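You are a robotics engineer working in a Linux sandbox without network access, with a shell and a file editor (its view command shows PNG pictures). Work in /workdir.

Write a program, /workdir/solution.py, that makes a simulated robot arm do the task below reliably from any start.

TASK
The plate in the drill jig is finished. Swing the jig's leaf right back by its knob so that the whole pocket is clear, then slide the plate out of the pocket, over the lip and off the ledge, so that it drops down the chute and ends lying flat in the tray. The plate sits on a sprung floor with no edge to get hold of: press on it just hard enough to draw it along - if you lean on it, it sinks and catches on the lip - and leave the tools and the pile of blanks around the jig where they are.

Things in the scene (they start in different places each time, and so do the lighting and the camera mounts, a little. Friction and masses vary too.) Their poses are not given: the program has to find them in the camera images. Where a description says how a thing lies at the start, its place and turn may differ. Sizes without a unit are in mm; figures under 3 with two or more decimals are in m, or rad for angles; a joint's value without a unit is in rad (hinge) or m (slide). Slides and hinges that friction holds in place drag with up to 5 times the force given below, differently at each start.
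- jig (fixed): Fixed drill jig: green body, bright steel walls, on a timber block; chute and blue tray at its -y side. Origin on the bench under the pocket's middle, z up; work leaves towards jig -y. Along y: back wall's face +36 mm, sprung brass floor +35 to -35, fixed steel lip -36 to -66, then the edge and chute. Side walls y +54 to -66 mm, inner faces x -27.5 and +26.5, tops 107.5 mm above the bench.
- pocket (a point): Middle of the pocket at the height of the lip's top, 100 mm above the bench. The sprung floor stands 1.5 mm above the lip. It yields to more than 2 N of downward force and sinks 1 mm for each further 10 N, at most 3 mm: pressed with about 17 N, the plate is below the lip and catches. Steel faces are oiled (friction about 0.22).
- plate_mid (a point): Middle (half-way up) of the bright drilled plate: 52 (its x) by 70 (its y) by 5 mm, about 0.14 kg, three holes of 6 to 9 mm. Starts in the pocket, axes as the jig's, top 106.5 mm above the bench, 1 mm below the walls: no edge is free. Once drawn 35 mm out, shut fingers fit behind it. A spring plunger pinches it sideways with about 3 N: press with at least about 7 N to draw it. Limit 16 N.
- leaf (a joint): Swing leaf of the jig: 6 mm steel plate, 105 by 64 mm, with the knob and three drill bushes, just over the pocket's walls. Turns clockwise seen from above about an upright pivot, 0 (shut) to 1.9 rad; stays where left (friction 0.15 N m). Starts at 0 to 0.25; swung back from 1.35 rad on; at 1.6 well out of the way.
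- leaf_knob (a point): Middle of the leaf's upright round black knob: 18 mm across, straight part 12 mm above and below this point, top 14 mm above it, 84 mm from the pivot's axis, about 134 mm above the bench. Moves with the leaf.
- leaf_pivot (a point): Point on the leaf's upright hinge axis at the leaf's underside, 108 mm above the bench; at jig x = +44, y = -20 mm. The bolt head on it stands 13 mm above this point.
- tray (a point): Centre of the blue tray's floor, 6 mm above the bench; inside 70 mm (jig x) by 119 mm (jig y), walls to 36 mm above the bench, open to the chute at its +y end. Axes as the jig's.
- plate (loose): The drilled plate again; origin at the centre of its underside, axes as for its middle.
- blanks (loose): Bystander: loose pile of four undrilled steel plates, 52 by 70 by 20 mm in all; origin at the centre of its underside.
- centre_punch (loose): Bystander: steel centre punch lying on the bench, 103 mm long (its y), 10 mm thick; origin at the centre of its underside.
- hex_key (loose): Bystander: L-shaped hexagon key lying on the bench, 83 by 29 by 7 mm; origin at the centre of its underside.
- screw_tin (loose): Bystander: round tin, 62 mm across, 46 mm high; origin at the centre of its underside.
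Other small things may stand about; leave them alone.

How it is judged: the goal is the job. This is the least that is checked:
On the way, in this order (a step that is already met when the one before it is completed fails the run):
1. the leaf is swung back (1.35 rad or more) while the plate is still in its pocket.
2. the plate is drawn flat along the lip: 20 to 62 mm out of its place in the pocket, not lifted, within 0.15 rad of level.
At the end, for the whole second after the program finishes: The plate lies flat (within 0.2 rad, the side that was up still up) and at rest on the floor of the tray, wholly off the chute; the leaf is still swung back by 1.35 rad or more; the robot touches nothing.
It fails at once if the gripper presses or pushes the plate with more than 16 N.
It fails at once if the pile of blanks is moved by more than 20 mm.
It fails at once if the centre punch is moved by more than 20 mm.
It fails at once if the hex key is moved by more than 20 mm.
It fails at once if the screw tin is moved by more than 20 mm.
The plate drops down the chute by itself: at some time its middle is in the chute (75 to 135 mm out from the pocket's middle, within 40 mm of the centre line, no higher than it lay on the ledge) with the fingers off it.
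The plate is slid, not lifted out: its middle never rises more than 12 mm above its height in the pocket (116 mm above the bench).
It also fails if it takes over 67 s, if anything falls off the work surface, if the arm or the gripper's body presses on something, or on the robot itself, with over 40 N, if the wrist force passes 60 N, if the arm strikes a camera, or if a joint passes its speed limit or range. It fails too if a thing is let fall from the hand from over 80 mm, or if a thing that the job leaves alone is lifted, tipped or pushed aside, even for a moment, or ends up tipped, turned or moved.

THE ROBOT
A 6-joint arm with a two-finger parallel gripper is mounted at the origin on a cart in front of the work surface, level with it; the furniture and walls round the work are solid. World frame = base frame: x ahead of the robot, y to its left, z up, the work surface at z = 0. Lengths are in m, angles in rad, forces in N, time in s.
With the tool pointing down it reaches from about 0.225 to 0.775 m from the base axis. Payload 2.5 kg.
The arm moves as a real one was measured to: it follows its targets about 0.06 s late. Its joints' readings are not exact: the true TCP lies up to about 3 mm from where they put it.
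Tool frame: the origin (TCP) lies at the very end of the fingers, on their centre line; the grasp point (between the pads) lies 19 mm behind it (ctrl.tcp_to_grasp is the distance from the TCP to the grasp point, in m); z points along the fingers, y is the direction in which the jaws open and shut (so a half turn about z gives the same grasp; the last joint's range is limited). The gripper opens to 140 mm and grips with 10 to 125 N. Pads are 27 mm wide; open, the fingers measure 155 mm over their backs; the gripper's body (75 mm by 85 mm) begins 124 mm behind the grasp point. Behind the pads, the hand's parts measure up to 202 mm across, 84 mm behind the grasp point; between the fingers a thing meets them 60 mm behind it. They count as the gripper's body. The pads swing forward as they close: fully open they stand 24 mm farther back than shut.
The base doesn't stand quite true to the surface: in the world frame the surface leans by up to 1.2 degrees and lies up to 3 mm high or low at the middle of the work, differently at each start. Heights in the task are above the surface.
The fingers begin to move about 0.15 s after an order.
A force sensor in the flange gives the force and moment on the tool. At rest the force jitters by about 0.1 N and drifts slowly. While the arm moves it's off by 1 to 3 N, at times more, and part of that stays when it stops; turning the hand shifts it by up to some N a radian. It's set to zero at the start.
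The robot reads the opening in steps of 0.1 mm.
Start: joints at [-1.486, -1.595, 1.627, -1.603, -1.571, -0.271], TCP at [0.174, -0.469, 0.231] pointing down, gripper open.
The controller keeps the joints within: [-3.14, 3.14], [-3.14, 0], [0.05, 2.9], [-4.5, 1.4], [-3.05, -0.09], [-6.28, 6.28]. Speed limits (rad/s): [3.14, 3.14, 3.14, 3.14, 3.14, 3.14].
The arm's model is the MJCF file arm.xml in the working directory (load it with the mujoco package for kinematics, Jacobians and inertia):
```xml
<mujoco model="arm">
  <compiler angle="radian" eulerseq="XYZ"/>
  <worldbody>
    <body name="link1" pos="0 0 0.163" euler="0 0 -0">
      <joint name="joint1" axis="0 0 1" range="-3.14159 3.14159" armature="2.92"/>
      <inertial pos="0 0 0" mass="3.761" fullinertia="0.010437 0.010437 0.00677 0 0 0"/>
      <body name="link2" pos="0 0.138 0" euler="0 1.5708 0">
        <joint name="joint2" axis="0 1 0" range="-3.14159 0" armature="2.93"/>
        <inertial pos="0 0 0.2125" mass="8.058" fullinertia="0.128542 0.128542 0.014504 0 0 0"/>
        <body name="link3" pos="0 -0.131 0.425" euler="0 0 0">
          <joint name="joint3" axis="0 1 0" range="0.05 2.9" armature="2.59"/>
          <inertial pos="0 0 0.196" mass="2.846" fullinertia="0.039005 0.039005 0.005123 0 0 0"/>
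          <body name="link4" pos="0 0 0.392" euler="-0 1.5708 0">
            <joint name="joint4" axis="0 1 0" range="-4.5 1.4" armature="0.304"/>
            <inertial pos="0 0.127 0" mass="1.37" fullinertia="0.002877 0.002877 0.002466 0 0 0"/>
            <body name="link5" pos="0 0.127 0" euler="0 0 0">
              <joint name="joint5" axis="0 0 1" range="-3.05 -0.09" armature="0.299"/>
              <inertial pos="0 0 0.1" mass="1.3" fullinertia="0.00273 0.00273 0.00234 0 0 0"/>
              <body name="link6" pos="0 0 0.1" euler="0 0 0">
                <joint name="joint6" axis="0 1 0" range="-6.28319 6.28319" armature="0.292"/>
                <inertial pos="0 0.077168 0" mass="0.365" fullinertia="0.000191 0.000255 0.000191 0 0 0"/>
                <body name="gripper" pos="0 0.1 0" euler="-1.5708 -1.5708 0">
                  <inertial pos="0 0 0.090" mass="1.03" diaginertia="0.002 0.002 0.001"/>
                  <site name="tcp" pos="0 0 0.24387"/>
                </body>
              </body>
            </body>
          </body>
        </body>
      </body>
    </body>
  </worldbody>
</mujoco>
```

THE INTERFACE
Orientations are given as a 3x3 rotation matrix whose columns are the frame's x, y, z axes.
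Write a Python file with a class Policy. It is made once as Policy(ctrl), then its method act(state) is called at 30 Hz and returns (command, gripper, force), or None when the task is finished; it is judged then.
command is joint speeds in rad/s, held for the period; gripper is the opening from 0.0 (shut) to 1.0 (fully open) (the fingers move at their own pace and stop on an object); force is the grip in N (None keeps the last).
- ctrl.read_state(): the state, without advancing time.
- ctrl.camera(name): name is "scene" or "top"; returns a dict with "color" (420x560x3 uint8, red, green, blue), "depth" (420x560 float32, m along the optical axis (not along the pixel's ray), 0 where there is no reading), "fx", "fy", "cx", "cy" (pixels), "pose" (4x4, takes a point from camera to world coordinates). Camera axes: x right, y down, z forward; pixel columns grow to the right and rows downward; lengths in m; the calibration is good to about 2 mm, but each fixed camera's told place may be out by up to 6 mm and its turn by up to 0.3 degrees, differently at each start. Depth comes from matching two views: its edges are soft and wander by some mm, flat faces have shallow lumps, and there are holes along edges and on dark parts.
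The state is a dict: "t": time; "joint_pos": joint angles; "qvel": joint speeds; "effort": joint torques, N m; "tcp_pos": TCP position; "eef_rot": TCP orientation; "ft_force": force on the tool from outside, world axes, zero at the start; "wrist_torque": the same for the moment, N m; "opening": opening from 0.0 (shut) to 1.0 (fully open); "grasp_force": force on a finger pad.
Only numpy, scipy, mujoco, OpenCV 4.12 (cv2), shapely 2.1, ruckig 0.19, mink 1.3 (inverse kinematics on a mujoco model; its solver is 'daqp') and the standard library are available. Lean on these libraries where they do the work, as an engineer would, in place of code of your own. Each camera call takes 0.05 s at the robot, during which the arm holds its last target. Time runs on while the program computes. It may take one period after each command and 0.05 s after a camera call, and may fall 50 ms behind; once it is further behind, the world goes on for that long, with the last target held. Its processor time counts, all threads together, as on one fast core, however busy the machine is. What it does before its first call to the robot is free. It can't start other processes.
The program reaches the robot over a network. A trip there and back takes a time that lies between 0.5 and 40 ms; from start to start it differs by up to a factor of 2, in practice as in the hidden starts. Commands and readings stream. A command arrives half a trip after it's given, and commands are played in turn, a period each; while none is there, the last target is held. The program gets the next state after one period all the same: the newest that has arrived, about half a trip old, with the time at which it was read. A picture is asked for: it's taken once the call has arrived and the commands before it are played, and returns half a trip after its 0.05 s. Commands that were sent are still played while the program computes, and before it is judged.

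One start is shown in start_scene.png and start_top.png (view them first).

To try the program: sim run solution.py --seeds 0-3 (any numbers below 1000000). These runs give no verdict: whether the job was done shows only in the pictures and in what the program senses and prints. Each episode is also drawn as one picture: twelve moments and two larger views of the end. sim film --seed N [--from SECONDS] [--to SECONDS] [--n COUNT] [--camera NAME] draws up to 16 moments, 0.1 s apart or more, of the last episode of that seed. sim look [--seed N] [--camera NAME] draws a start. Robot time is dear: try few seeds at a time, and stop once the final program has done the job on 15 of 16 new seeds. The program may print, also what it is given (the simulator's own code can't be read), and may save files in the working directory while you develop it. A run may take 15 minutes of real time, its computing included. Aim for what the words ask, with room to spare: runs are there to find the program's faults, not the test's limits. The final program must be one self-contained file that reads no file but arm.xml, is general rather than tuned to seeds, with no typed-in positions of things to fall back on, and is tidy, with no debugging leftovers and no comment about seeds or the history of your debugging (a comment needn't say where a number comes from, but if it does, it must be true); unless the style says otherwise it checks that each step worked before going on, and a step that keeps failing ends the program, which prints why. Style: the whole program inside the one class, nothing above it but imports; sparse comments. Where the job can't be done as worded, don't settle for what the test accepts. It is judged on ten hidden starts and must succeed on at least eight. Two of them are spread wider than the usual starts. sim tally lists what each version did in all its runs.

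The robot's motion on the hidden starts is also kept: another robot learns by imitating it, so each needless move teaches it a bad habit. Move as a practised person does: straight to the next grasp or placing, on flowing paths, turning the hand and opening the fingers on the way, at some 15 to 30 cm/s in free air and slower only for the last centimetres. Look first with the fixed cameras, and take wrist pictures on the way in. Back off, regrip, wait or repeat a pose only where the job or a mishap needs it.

View /workdir/start_scene.png

View /workdir/start_top.png

```bash
cd /workdir; ls -la; cat arm.xml | head -5; sim --help; sim run --help; sim look --help; sim film --help; nproc; python -V
```

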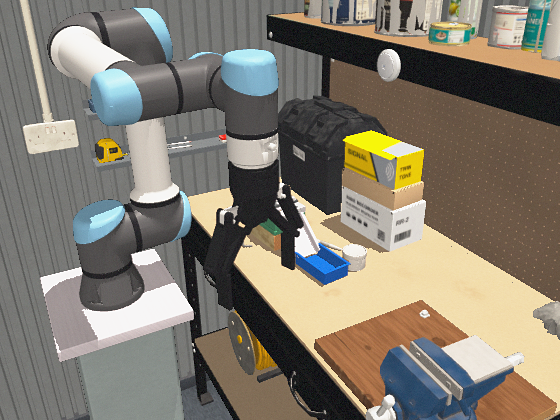

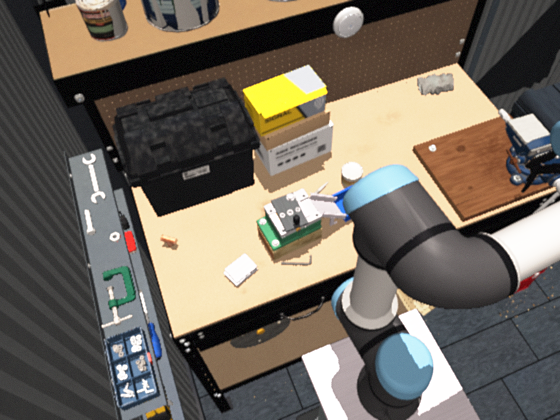

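```text
total 828
drwxr-xr-x  3 agent agent   4096 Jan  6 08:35 .
drwxr-xr-x 23 root  root    4096 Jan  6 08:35 ..
-rw-r--r--  1 agent agent   1910 Jan  1  1970 arm.xml
drwxr-xr-x  2 agent agent   4096 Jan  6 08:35 pics
-rw-r--r--  1 agent agent 421933 Jan  1  1970 start_scene.png
-rw-r--r--  1 agent agent 403667 Jan  1  1970 start_top.png
<mujoco model="arm">
  <compiler angle="radian" eulerseq="XYZ"/>
  <worldbody>
    <body name="link1" pos="0 0 0.163" euler="0 0 -0">
      <joint name="joint1" axis="0 0 1" range="-3.14159 3.14159" armature="2.92"/>
usage: sim [-h] {run,look,film,tally} ...

positional arguments:
  {run,look,film,tally}

options:
  -h, --help            show this help message and exit
usage: sim run [-h] [--seeds SEEDS] [--film] program

positional arguments:
  program

options:
  -h, --help     show this help message and exit
  --seeds SEEDS
  --film
usage: sim look [-h] [--seed SEED] [--camera CAMERA]

options:
  -h, --help       show this help message and exit
  --seed SEED
  --camera CAMERA
usage: sim film [-h] [--seed SEED] [--from START] [--to STOP] [--n N]
                [--camera CAMERA]

options:
  -h, --help       show this help message and exit
  --seed SEED
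  --from START
  --to STOP
  --n N
  --camera CAMERA
4
Python 3.13.15
```

```bash
cd /workdir; mkdir -p data; cat > grab.py <<'E'
import numpy as np, pickle, os, time
class Policy:
    def __init__(s, ctrl):
        s.c=ctrl
        print([a for a in dir(ctrl) if not a.startswith('_')], ctrl.tcp_to_grasp)
        d={'st':ctrl.read_state()}
        for n in ('top','scene'):
            d[n]=[ctrl.camera(n) for _ in range(4)]
        k=len(os.listdir('data'))
        pickle.dump(d,open('data/g%d.pkl'%k,'wb'))
        print(k,d['st'])
        for n in ('top','scene'):
            c=d[n][0]; print(n,c['fx'],c['cx'],c['cy'],c['pose'].round(3))
    def act(s,st): return None
E
sim run grab.py --seeds 0-0; ls data pics
```

```text
seed 0: ran (1.71 s)
  peaks (forces smoothed over 0.04 s; joint_speed as a share of its limit): {'wrist_N': 0.03, 'joint_speed': 0.0}
  printed:
    ['Unreachable', 'camera', 'read_state', 'tcp_to_grasp'] 0.0188
    0 {'t': 0.0, 'joint_pos': array([-1.486308, -1.5945  ,  1.627212, -1.6035  , -1.5708  , -0.27132 ]), 'qvel': array([ 0.00131106, -0.00022797, -0.0019871 , -0.00080875, -0.00146051,
            0.00013485]), 'effort': array([-1.66757521e-01, -2.21207413e+01, -2.37412843e+01, -2.69138494e+00,
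           -1.09909911e-02,  9.60428221e-03]), 'tcp_pos': array([ 0.17417159, -0.46868816,  0.23119296]), 'eef_rot': array([[ 3.48348176e-01, -9.37365216e-01, -4.36278301e-06],
           [-9.37365216e-01, -3.48348176e-01,  7.98711922e-06],
           [-9.00661524e-06,  1.30722262e-06, -1.00000000e+00]]), 'ft_force': array([0., 0., 0.]), 'wrist_torque': array([-5.29362701e-05, -7.44830232e-04,  4.50555553e-04]), 'grasp_force': 0.0, 'opening': 1.0005}
    top 500.1565314242424 294.49646447593835 206.69499905638403 [[-0.38  -0.782  0.495 -0.157]
     [-0.925  0.325 -0.197  0.302]
     [-0.006 -0.532 -0.846  1.22 ]
     [ 0.     0.     0.     1.   ]]
    scene 532.6803514902895 276.4179349927489 203.55504779162618 [[ 0.878 -0.237  0.416 -0.135]
     [-0.478 -0.369  0.797 -1.141]
     [-0.035 -0.899 -0.437  0.742]
     [ 0.     0.     0.     1.   ]]
1 run
data:
g0.pkl

pics:
```

```bash
cd /workdir; sim run grab.py --seeds 1-7 | grep -E "seed|^    [0-9]+ " | cut -c1-60; ls data pics; cat > v.py <<'E'
import pickle,numpy as np,cv2,glob
rows=[]
for n in ('top','scene'):
  ims=[pickle.load(open('data/g%d.pkl'%k,'rb'))[n][0]['color'][...,::-1] for k in range(8)]
  cv2.imwrite('all_%s.png'%n,np.vstack([np.hstack(ims[:3]),np.hstack(ims[3:6]),np.hstack(ims[6:]+[ims[0]*0])]))
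E
python v.py
```

View /workdir/all_top.png

View /workdir/all_scene.png

```text
seed 1: ran (1.71 s)
    2 {'t': 0.0, 'joint_pos': array([-1.486296, -1.5945  ,  
seed 2: ran (1.71 s)
    4 {'t': 0.0, 'joint_pos': array([-1.486284, -1.5945  ,  
seed 3: ran (1.71 s)
    1 {'t': 0.0, 'joint_pos': array([-1.486296, -1.5945  ,  
seed 4: ran (1.71 s)
    3 {'t': 0.0, 'joint_pos': array([-1.486296, -1.5945  ,  
seed 5: ran (1.71 s)
    5 {'t': 0.0, 'joint_pos': array([-1.486296, -1.5945  ,  
seed 6: ran (1.71 s)
    6 {'t': 0.0, 'joint_pos': array([-1.486308, -1.5945  ,  
seed 7: ran (1.72 s)
    7 {'t': 0.0, 'joint_pos': array([-1.486308, -1.5945  ,  
data:
g0.pkl
g1.pkl
g2.pkl
g3.pkl
g4.pkl
g5.pkl
g6.pkl
g7.pkl

pics:
```

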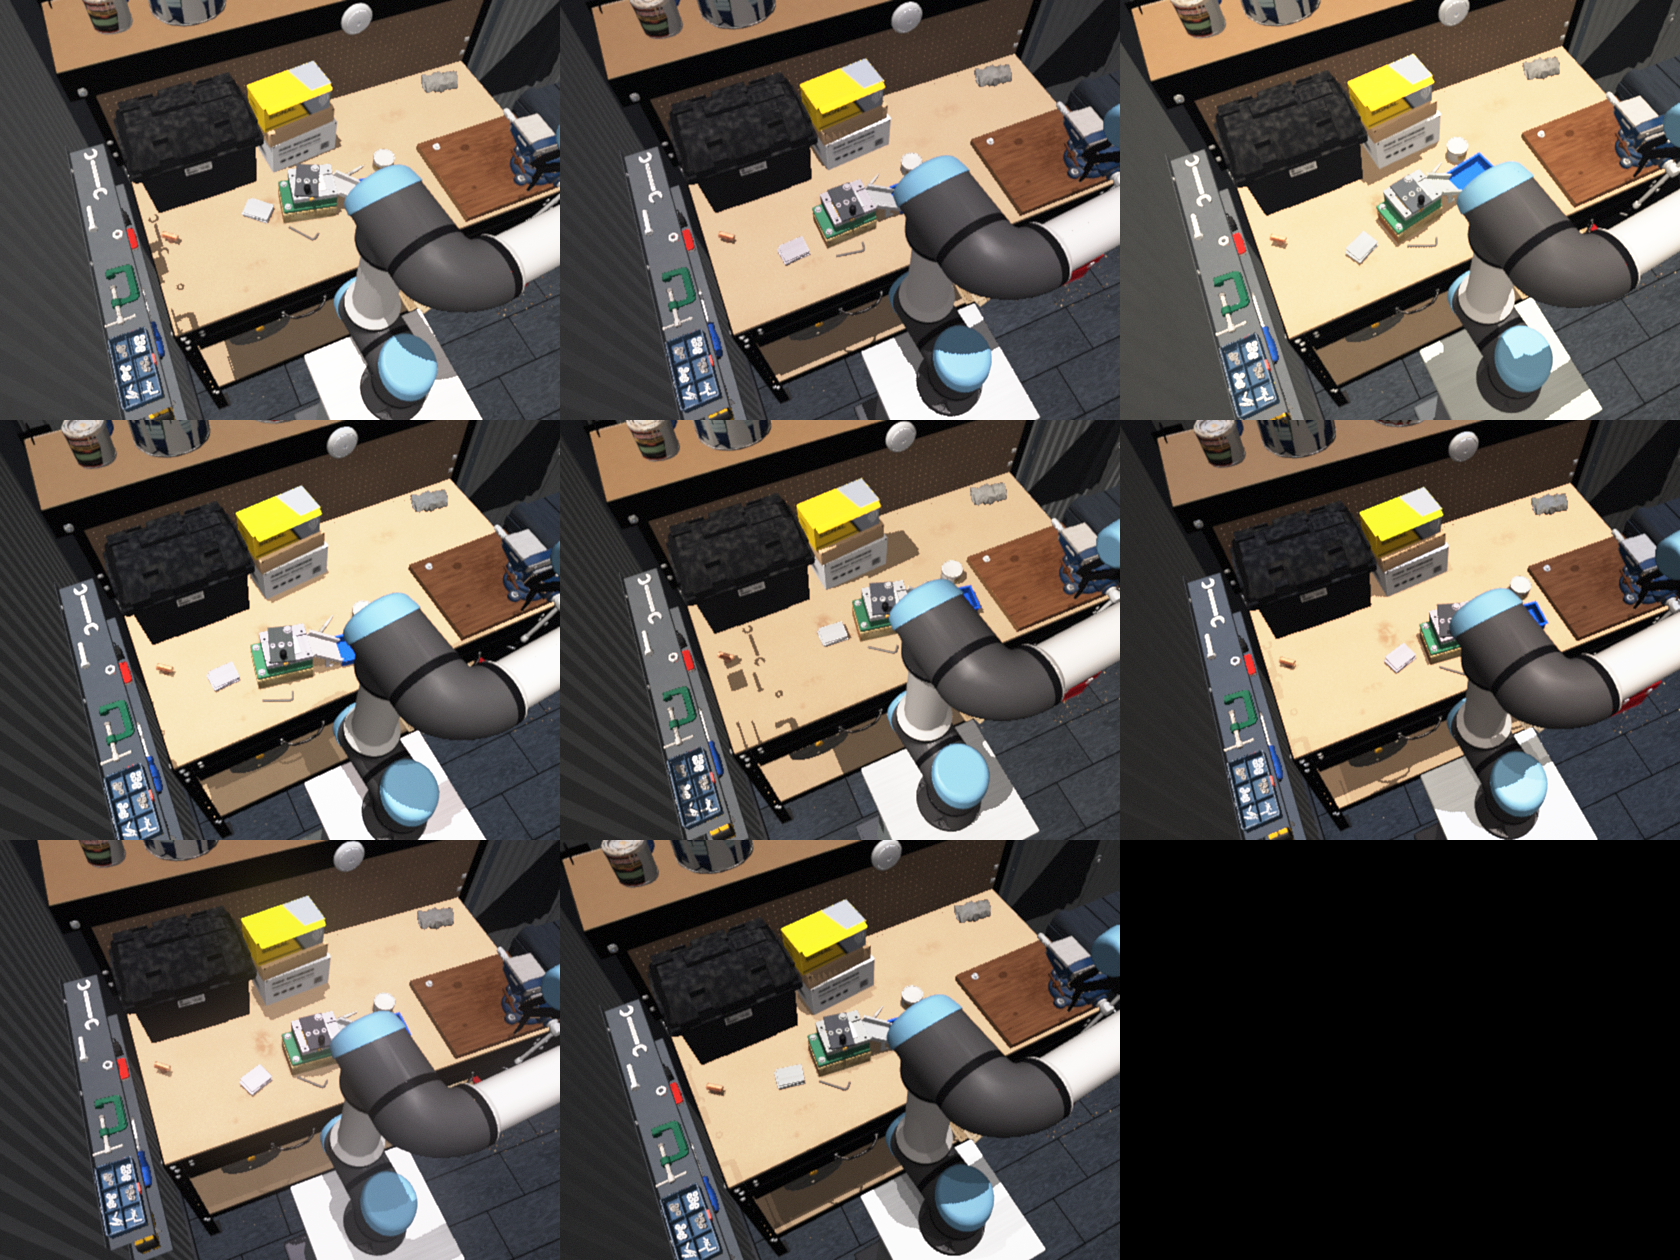

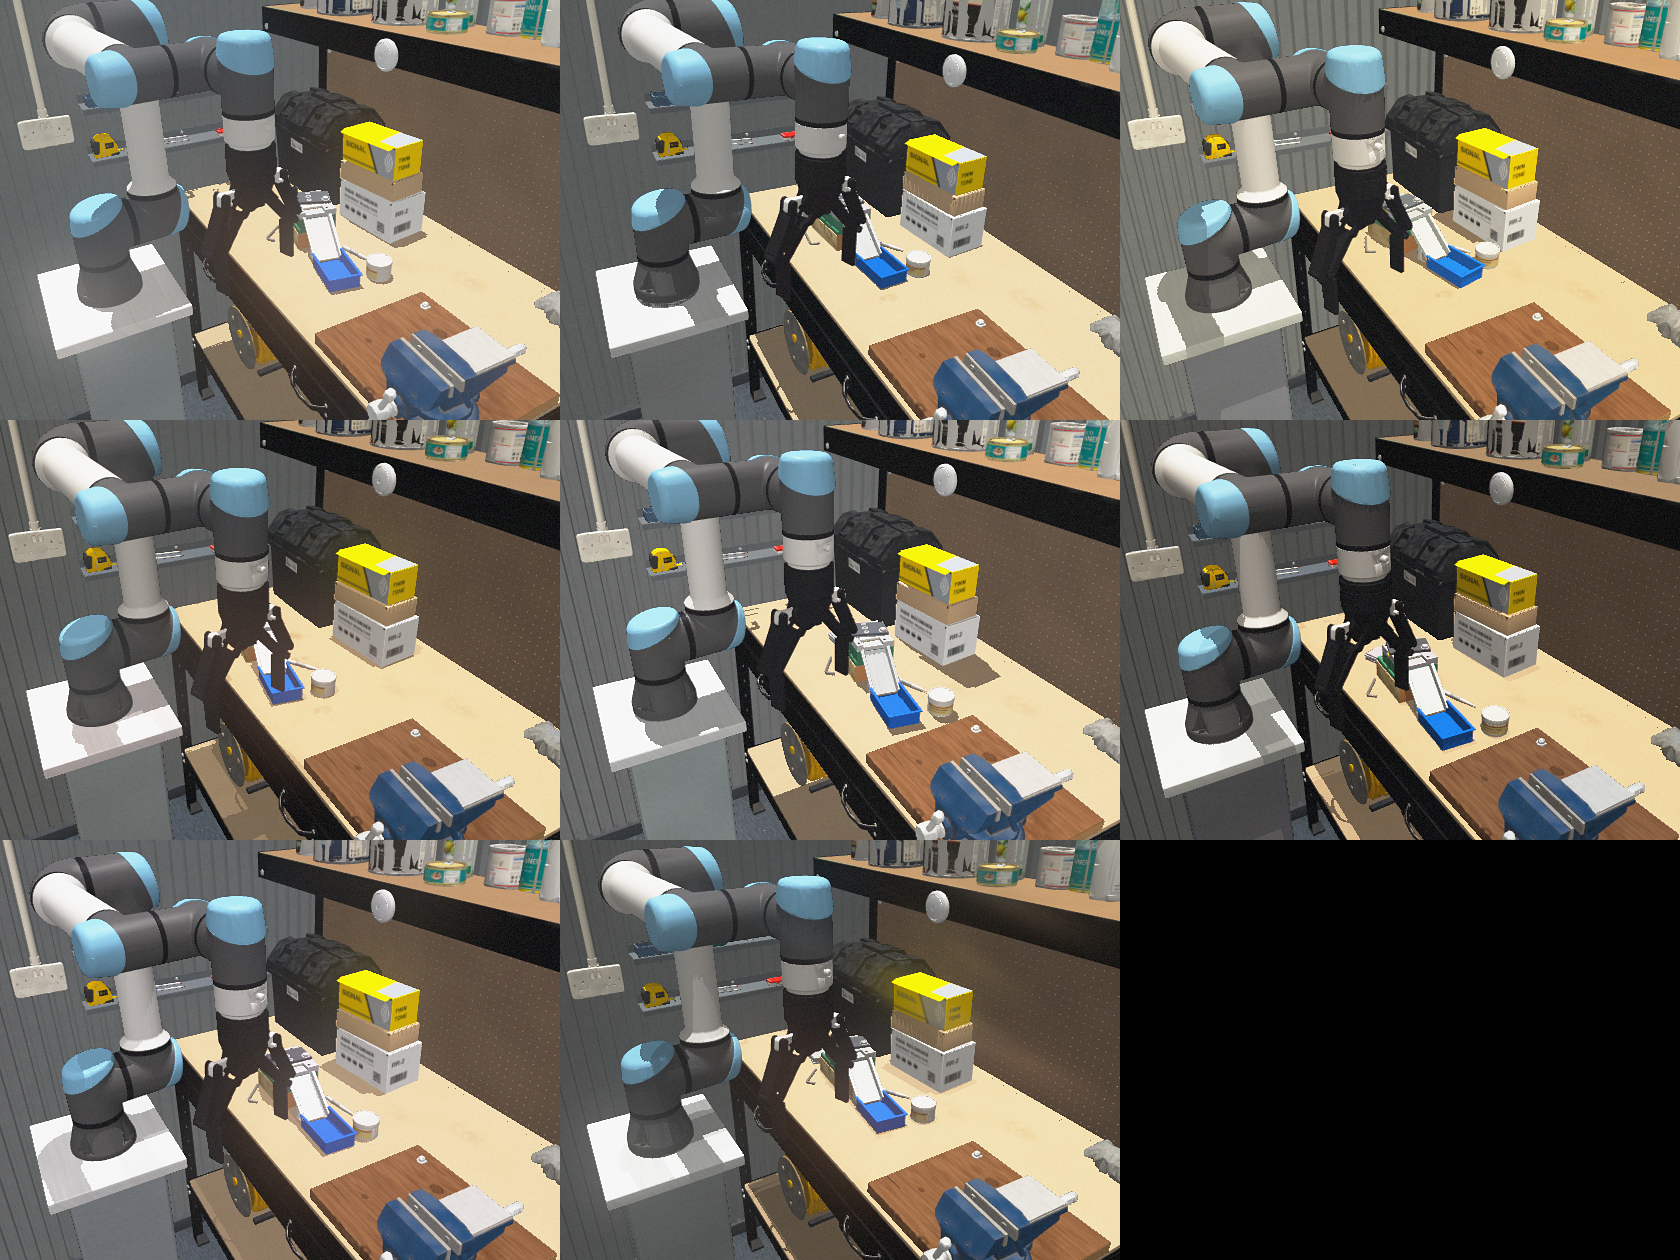

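```bash
cd /workdir; cat > u.py <<'E'
import pickle,numpy as np,cv2
def cloud(c,d=None):
    d=c['depth'] if d is None else d
    v,u=np.mgrid[:420,:560]
    P=np.stack([(u-c['cx'])/c['fx']*d,(v-c['cy'])/c['fy']*d,d],-1)
    return P@c['pose'][:3,:3].T+c['pose'][:3,3]
E
cat > v.py <<'E'
from u import *
rows=[]
for k,(u,v) in {1:(295,205),2:(300,200),3:(295,228)}.items():
    D=pickle.load(open('data/g%d.pkl'%k,'rb'))['top']
    c=D[0]; s=np.s_[v-45:v+45,u-50:u+50]
    col=np.mean([x['color'] for x in D],0).astype(np.uint8)
    z=cloud(c)[...,2]; zi=cv2.applyColorMap(np.clip((z+.01)/.17*255,0,255).astype(np.uint8),cv2.COLORMAP_TURBO); zi[c['depth']==0]=0
    z=cloud(D[1])[...,2]; z2=cv2.applyColorMap(np.clip((z+.01)/.17*255,0,255).astype(np.uint8),cv2.COLORMAP_TURBO); z2[D[1]['depth']==0]=0
    rows.append(np.hstack([cv2.resize(col[s][...,::-1],None,fx=6,fy=6,interpolation=cv2.INTER_CUBIC)]+[cv2.resize(a[s],None,fx=6,fy=6,interpolation=cv2.INTER_NEAREST) for a in(zi,z2)]))
cv2.imwrite('z.png',np.vstack(rows))
E
python v.py; sim look --seed 3 --camera foo
```

View /workdir/z.png

```text
refused: cameras: scene, top
```

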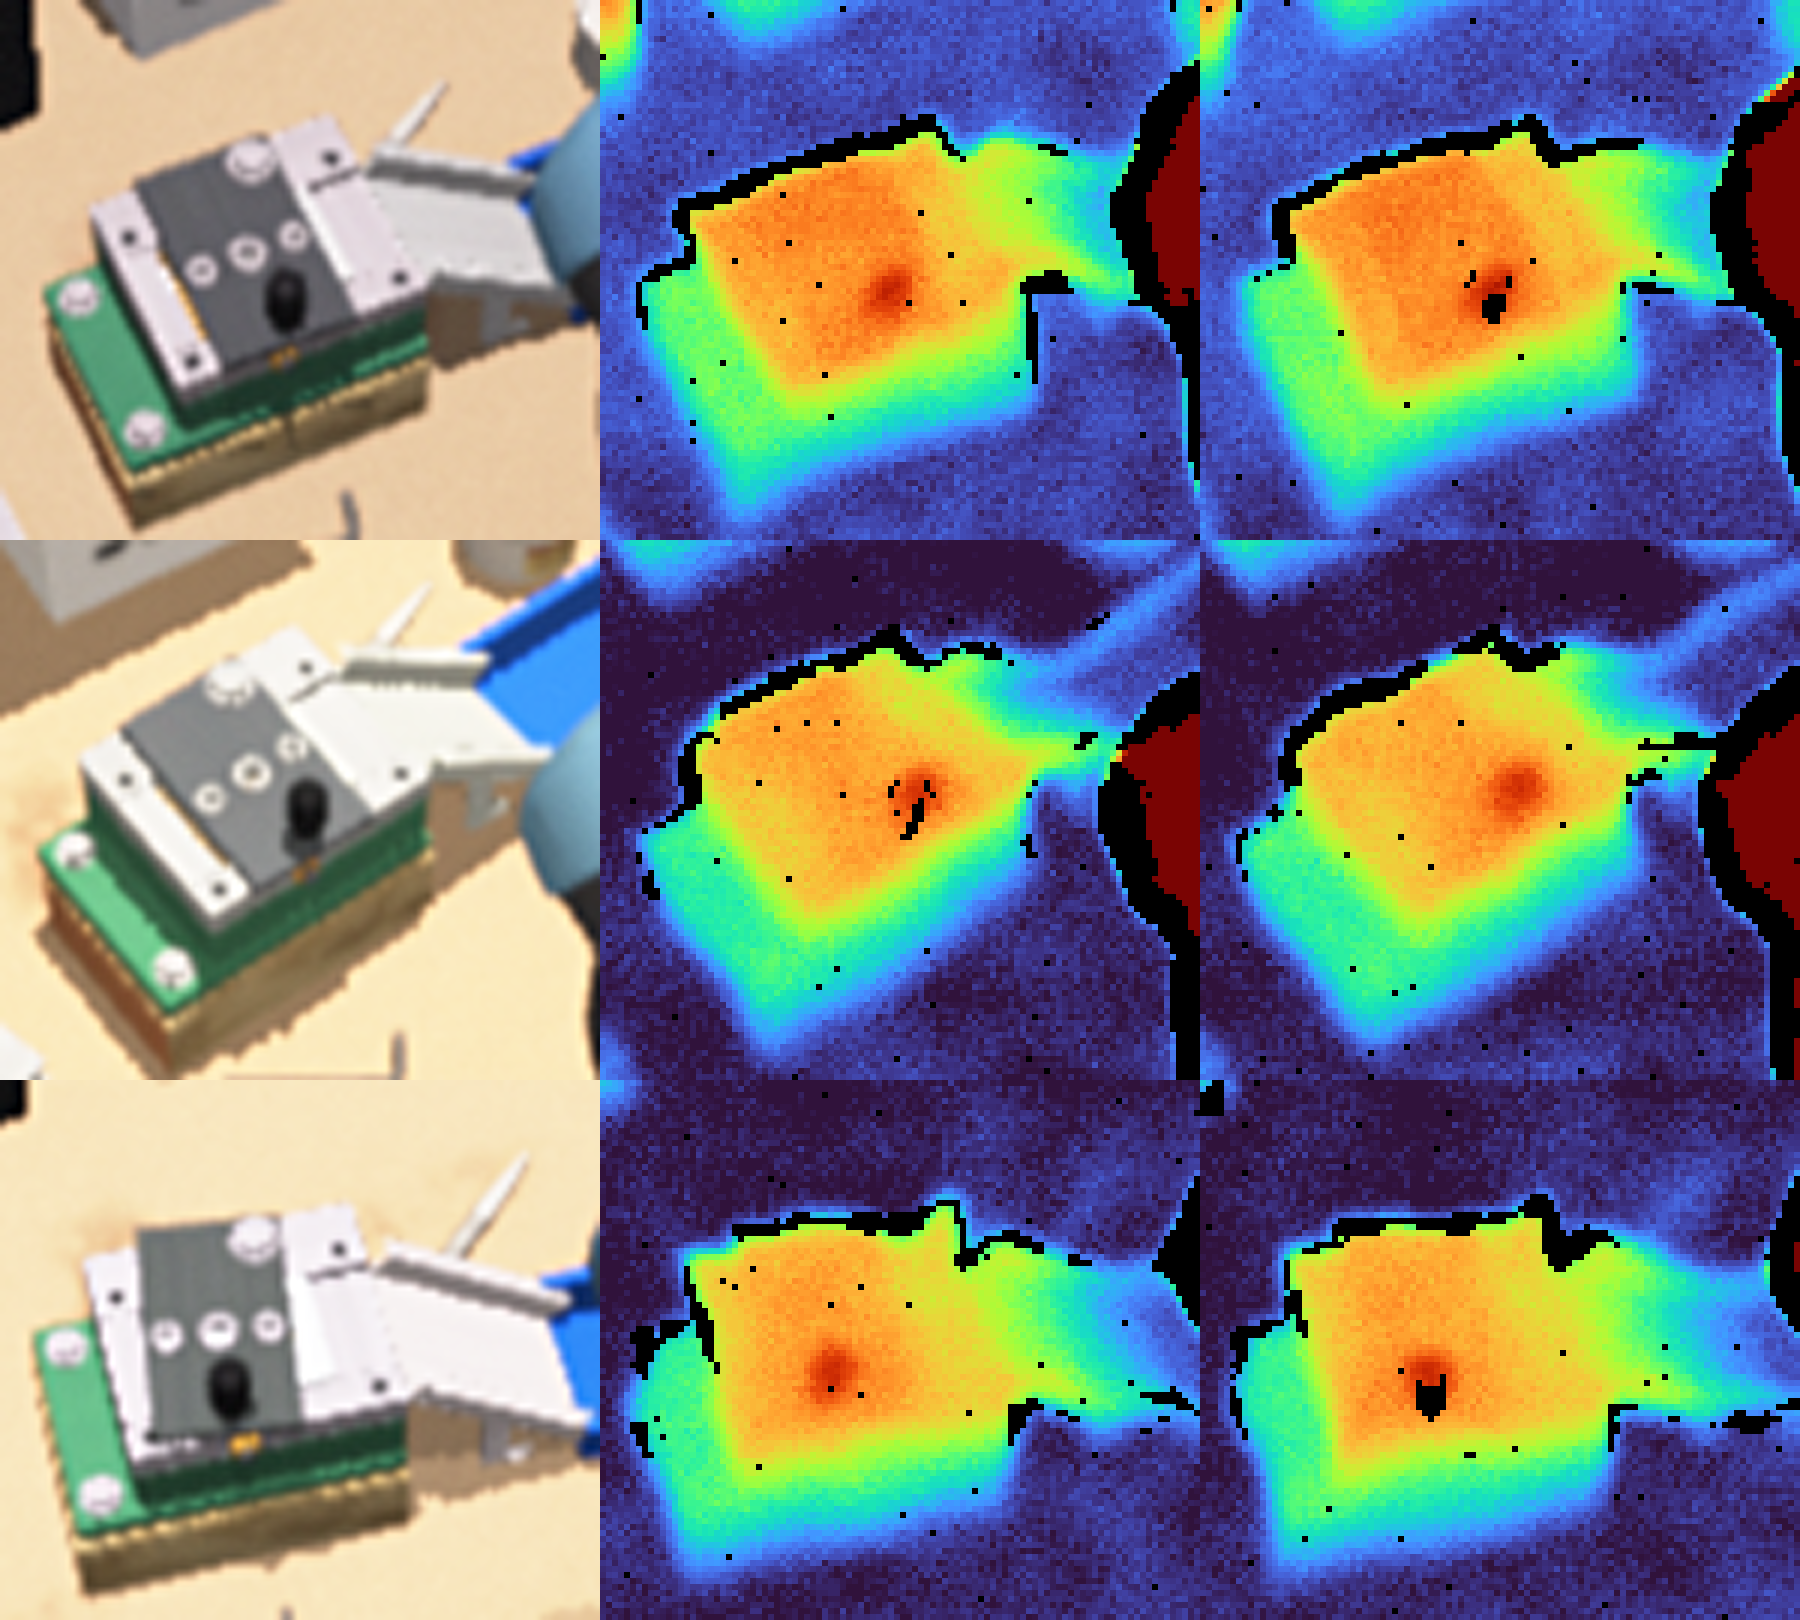

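```bash
cd /workdir; cat > v.py <<'E'
from u import *
ims=[]
for k in range(8):
    D=pickle.load(open('data/g%d.pkl'%k,'rb'))
    im=np.zeros((450,450,3),np.uint8)
    for n in('top','scene'):
        c=D[n][0]; P=cloud(c); col=c['color'].astype(float); ok=c['depth']>0
        r,g,b=col[...,0],col[...,1],col[...,2]
        w=ok&(P[...,0]>.25)&(P[...,0]<.8)&(abs(P[...,1])<.45)
        m=w&(abs(P[...,2])<.02)&(r>b+25)&(g>.8*r); Q=P[m]
        for _ in range(4):
            A=np.c_[Q[:,0]-.45,Q[:,1],np.ones(len(Q))]; co=np.linalg.lstsq(A,Q[:,2],rcond=None)[0]; e=Q[:,2]-A@co; Q=Q[abs(e)<2.5*e.std()]
        bl=w&(b>r+60)&(b>g+40)&(P[...,2]<.06); gr=w&(g>r*1.3)&(g>b*1.1)&(P[...,2]<.13)&(P[...,2]>.03)
        print(k,n,'plane',np.degrees(co[:2]).round(2),(co[2]*1e3).round(1),round(e.std()*1e3,1),'blue',bl.sum(),P[bl].mean(0).round(3) if bl.any() else 0,'green',gr.sum(),P[gr].mean(0).round(3) if gr.any() else 0)
        m=ok&(P[...,2]<.33)&(P[...,2]>-.03);Q=P[m];C=c['color'][m];o=np.argsort(Q[:,2])
        U=((.45-Q[o,1])*500).astype(int);V=((.95-Q[o,0])*500).astype(int);s=(U>=0)&(U<449)&(V>=0)&(V<449)
        if n=='top':
          for a in(0,1):
            for b in(0,1): im[V[s]+a,U[s]+b]=C[o][s][:,::-1]
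        else:
            s&=Q[o,2]>.02; im[V[s],U[s]]=C[o][s][:,::-1]
    im[::50,::3]=(0,0,255);im[::3,25::50]=(0,0,255)
    ims.append(im)
cv2.imwrite('z.png',np.vstack([np.hstack(ims[:4]),np.hstack(ims[4:])]))
E
python v.py
```

View /workdir/z.png

```text
0 top plane [0.02 0.64] 0.7 3.6 blue 0 0 green 576 [0.528 0.006 0.065]
0 scene plane [-0.43  0.64] 10.8 2.9 blue 990 [ 0.495 -0.248  0.024] green 20 [ 0.528 -0.091  0.079]
1 top plane [1.01 0.07] 1.3 3.4 blue 8 [ 0.54  -0.109  0.036] green 609 [0.473 0.08  0.066]
1 scene plane [1.04 0.29] -6.0 3.2 blue 1157 [ 0.504 -0.171  0.012] green 172 [0.448 0.011 0.062]
2 top plane [-1.05  0.12] -5.8 3.4 blue 640 [ 0.562 -0.19   0.009] green 651 [0.473 0.052 0.056]
2 scene plane [-0.77  0.17] 1.0 2.9 blue 1273 [ 0.545 -0.198  0.015] green 5 [ 0.486 -0.017  0.081]
3 top plane [-0.93 -0.34] -5.4 3.4 blue 217 [ 0.416 -0.088  0.015] green 608 [0.442 0.112 0.061]
3 scene plane [-0.8  -0.01] 6.7 3.0 blue 415 [ 0.407 -0.167  0.027] green 0 0
4 top plane [0.08 0.81] 8.4 3.5 blue 115 [ 0.48  -0.343  0.029] green 388 [ 0.511 -0.011  0.074]
4 scene plane [0.17 1.04] 1.2 3.1 blue 1352 [ 0.472 -0.29   0.013] green 137 [ 0.465 -0.12   0.069]
5 top plane [-0.17  0.89] -1.4 3.5 blue 115 [ 0.438 -0.346  0.022] green 470 [0.476 0.008 0.063]
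5 scene plane [-0.13  0.98] -1.1 2.7 blue 1341 [ 0.445 -0.299  0.009] green 193 [ 0.454 -0.032  0.067]
6 top plane [-0.63  0.  ] 8.8 3.4 blue 7 [ 0.507 -0.318  0.033] green 306 [0.478 0.017 0.067]
6 scene plane [-0.85  0.28] 7.4 2.7 blue 989 [ 0.473 -0.263  0.022] green 8 [ 0.483 -0.07   0.076]
7 top plane [0.83 0.98] -1.7 3.4 blue 10 [ 0.554 -0.143  0.027] green 671 [0.528 0.074 0.066]
7 scene plane [0.48 0.98] -1.7 3.3 blue 482 [ 0.51  -0.178  0.012] green 22 [0.493 0.04  0.064]
```

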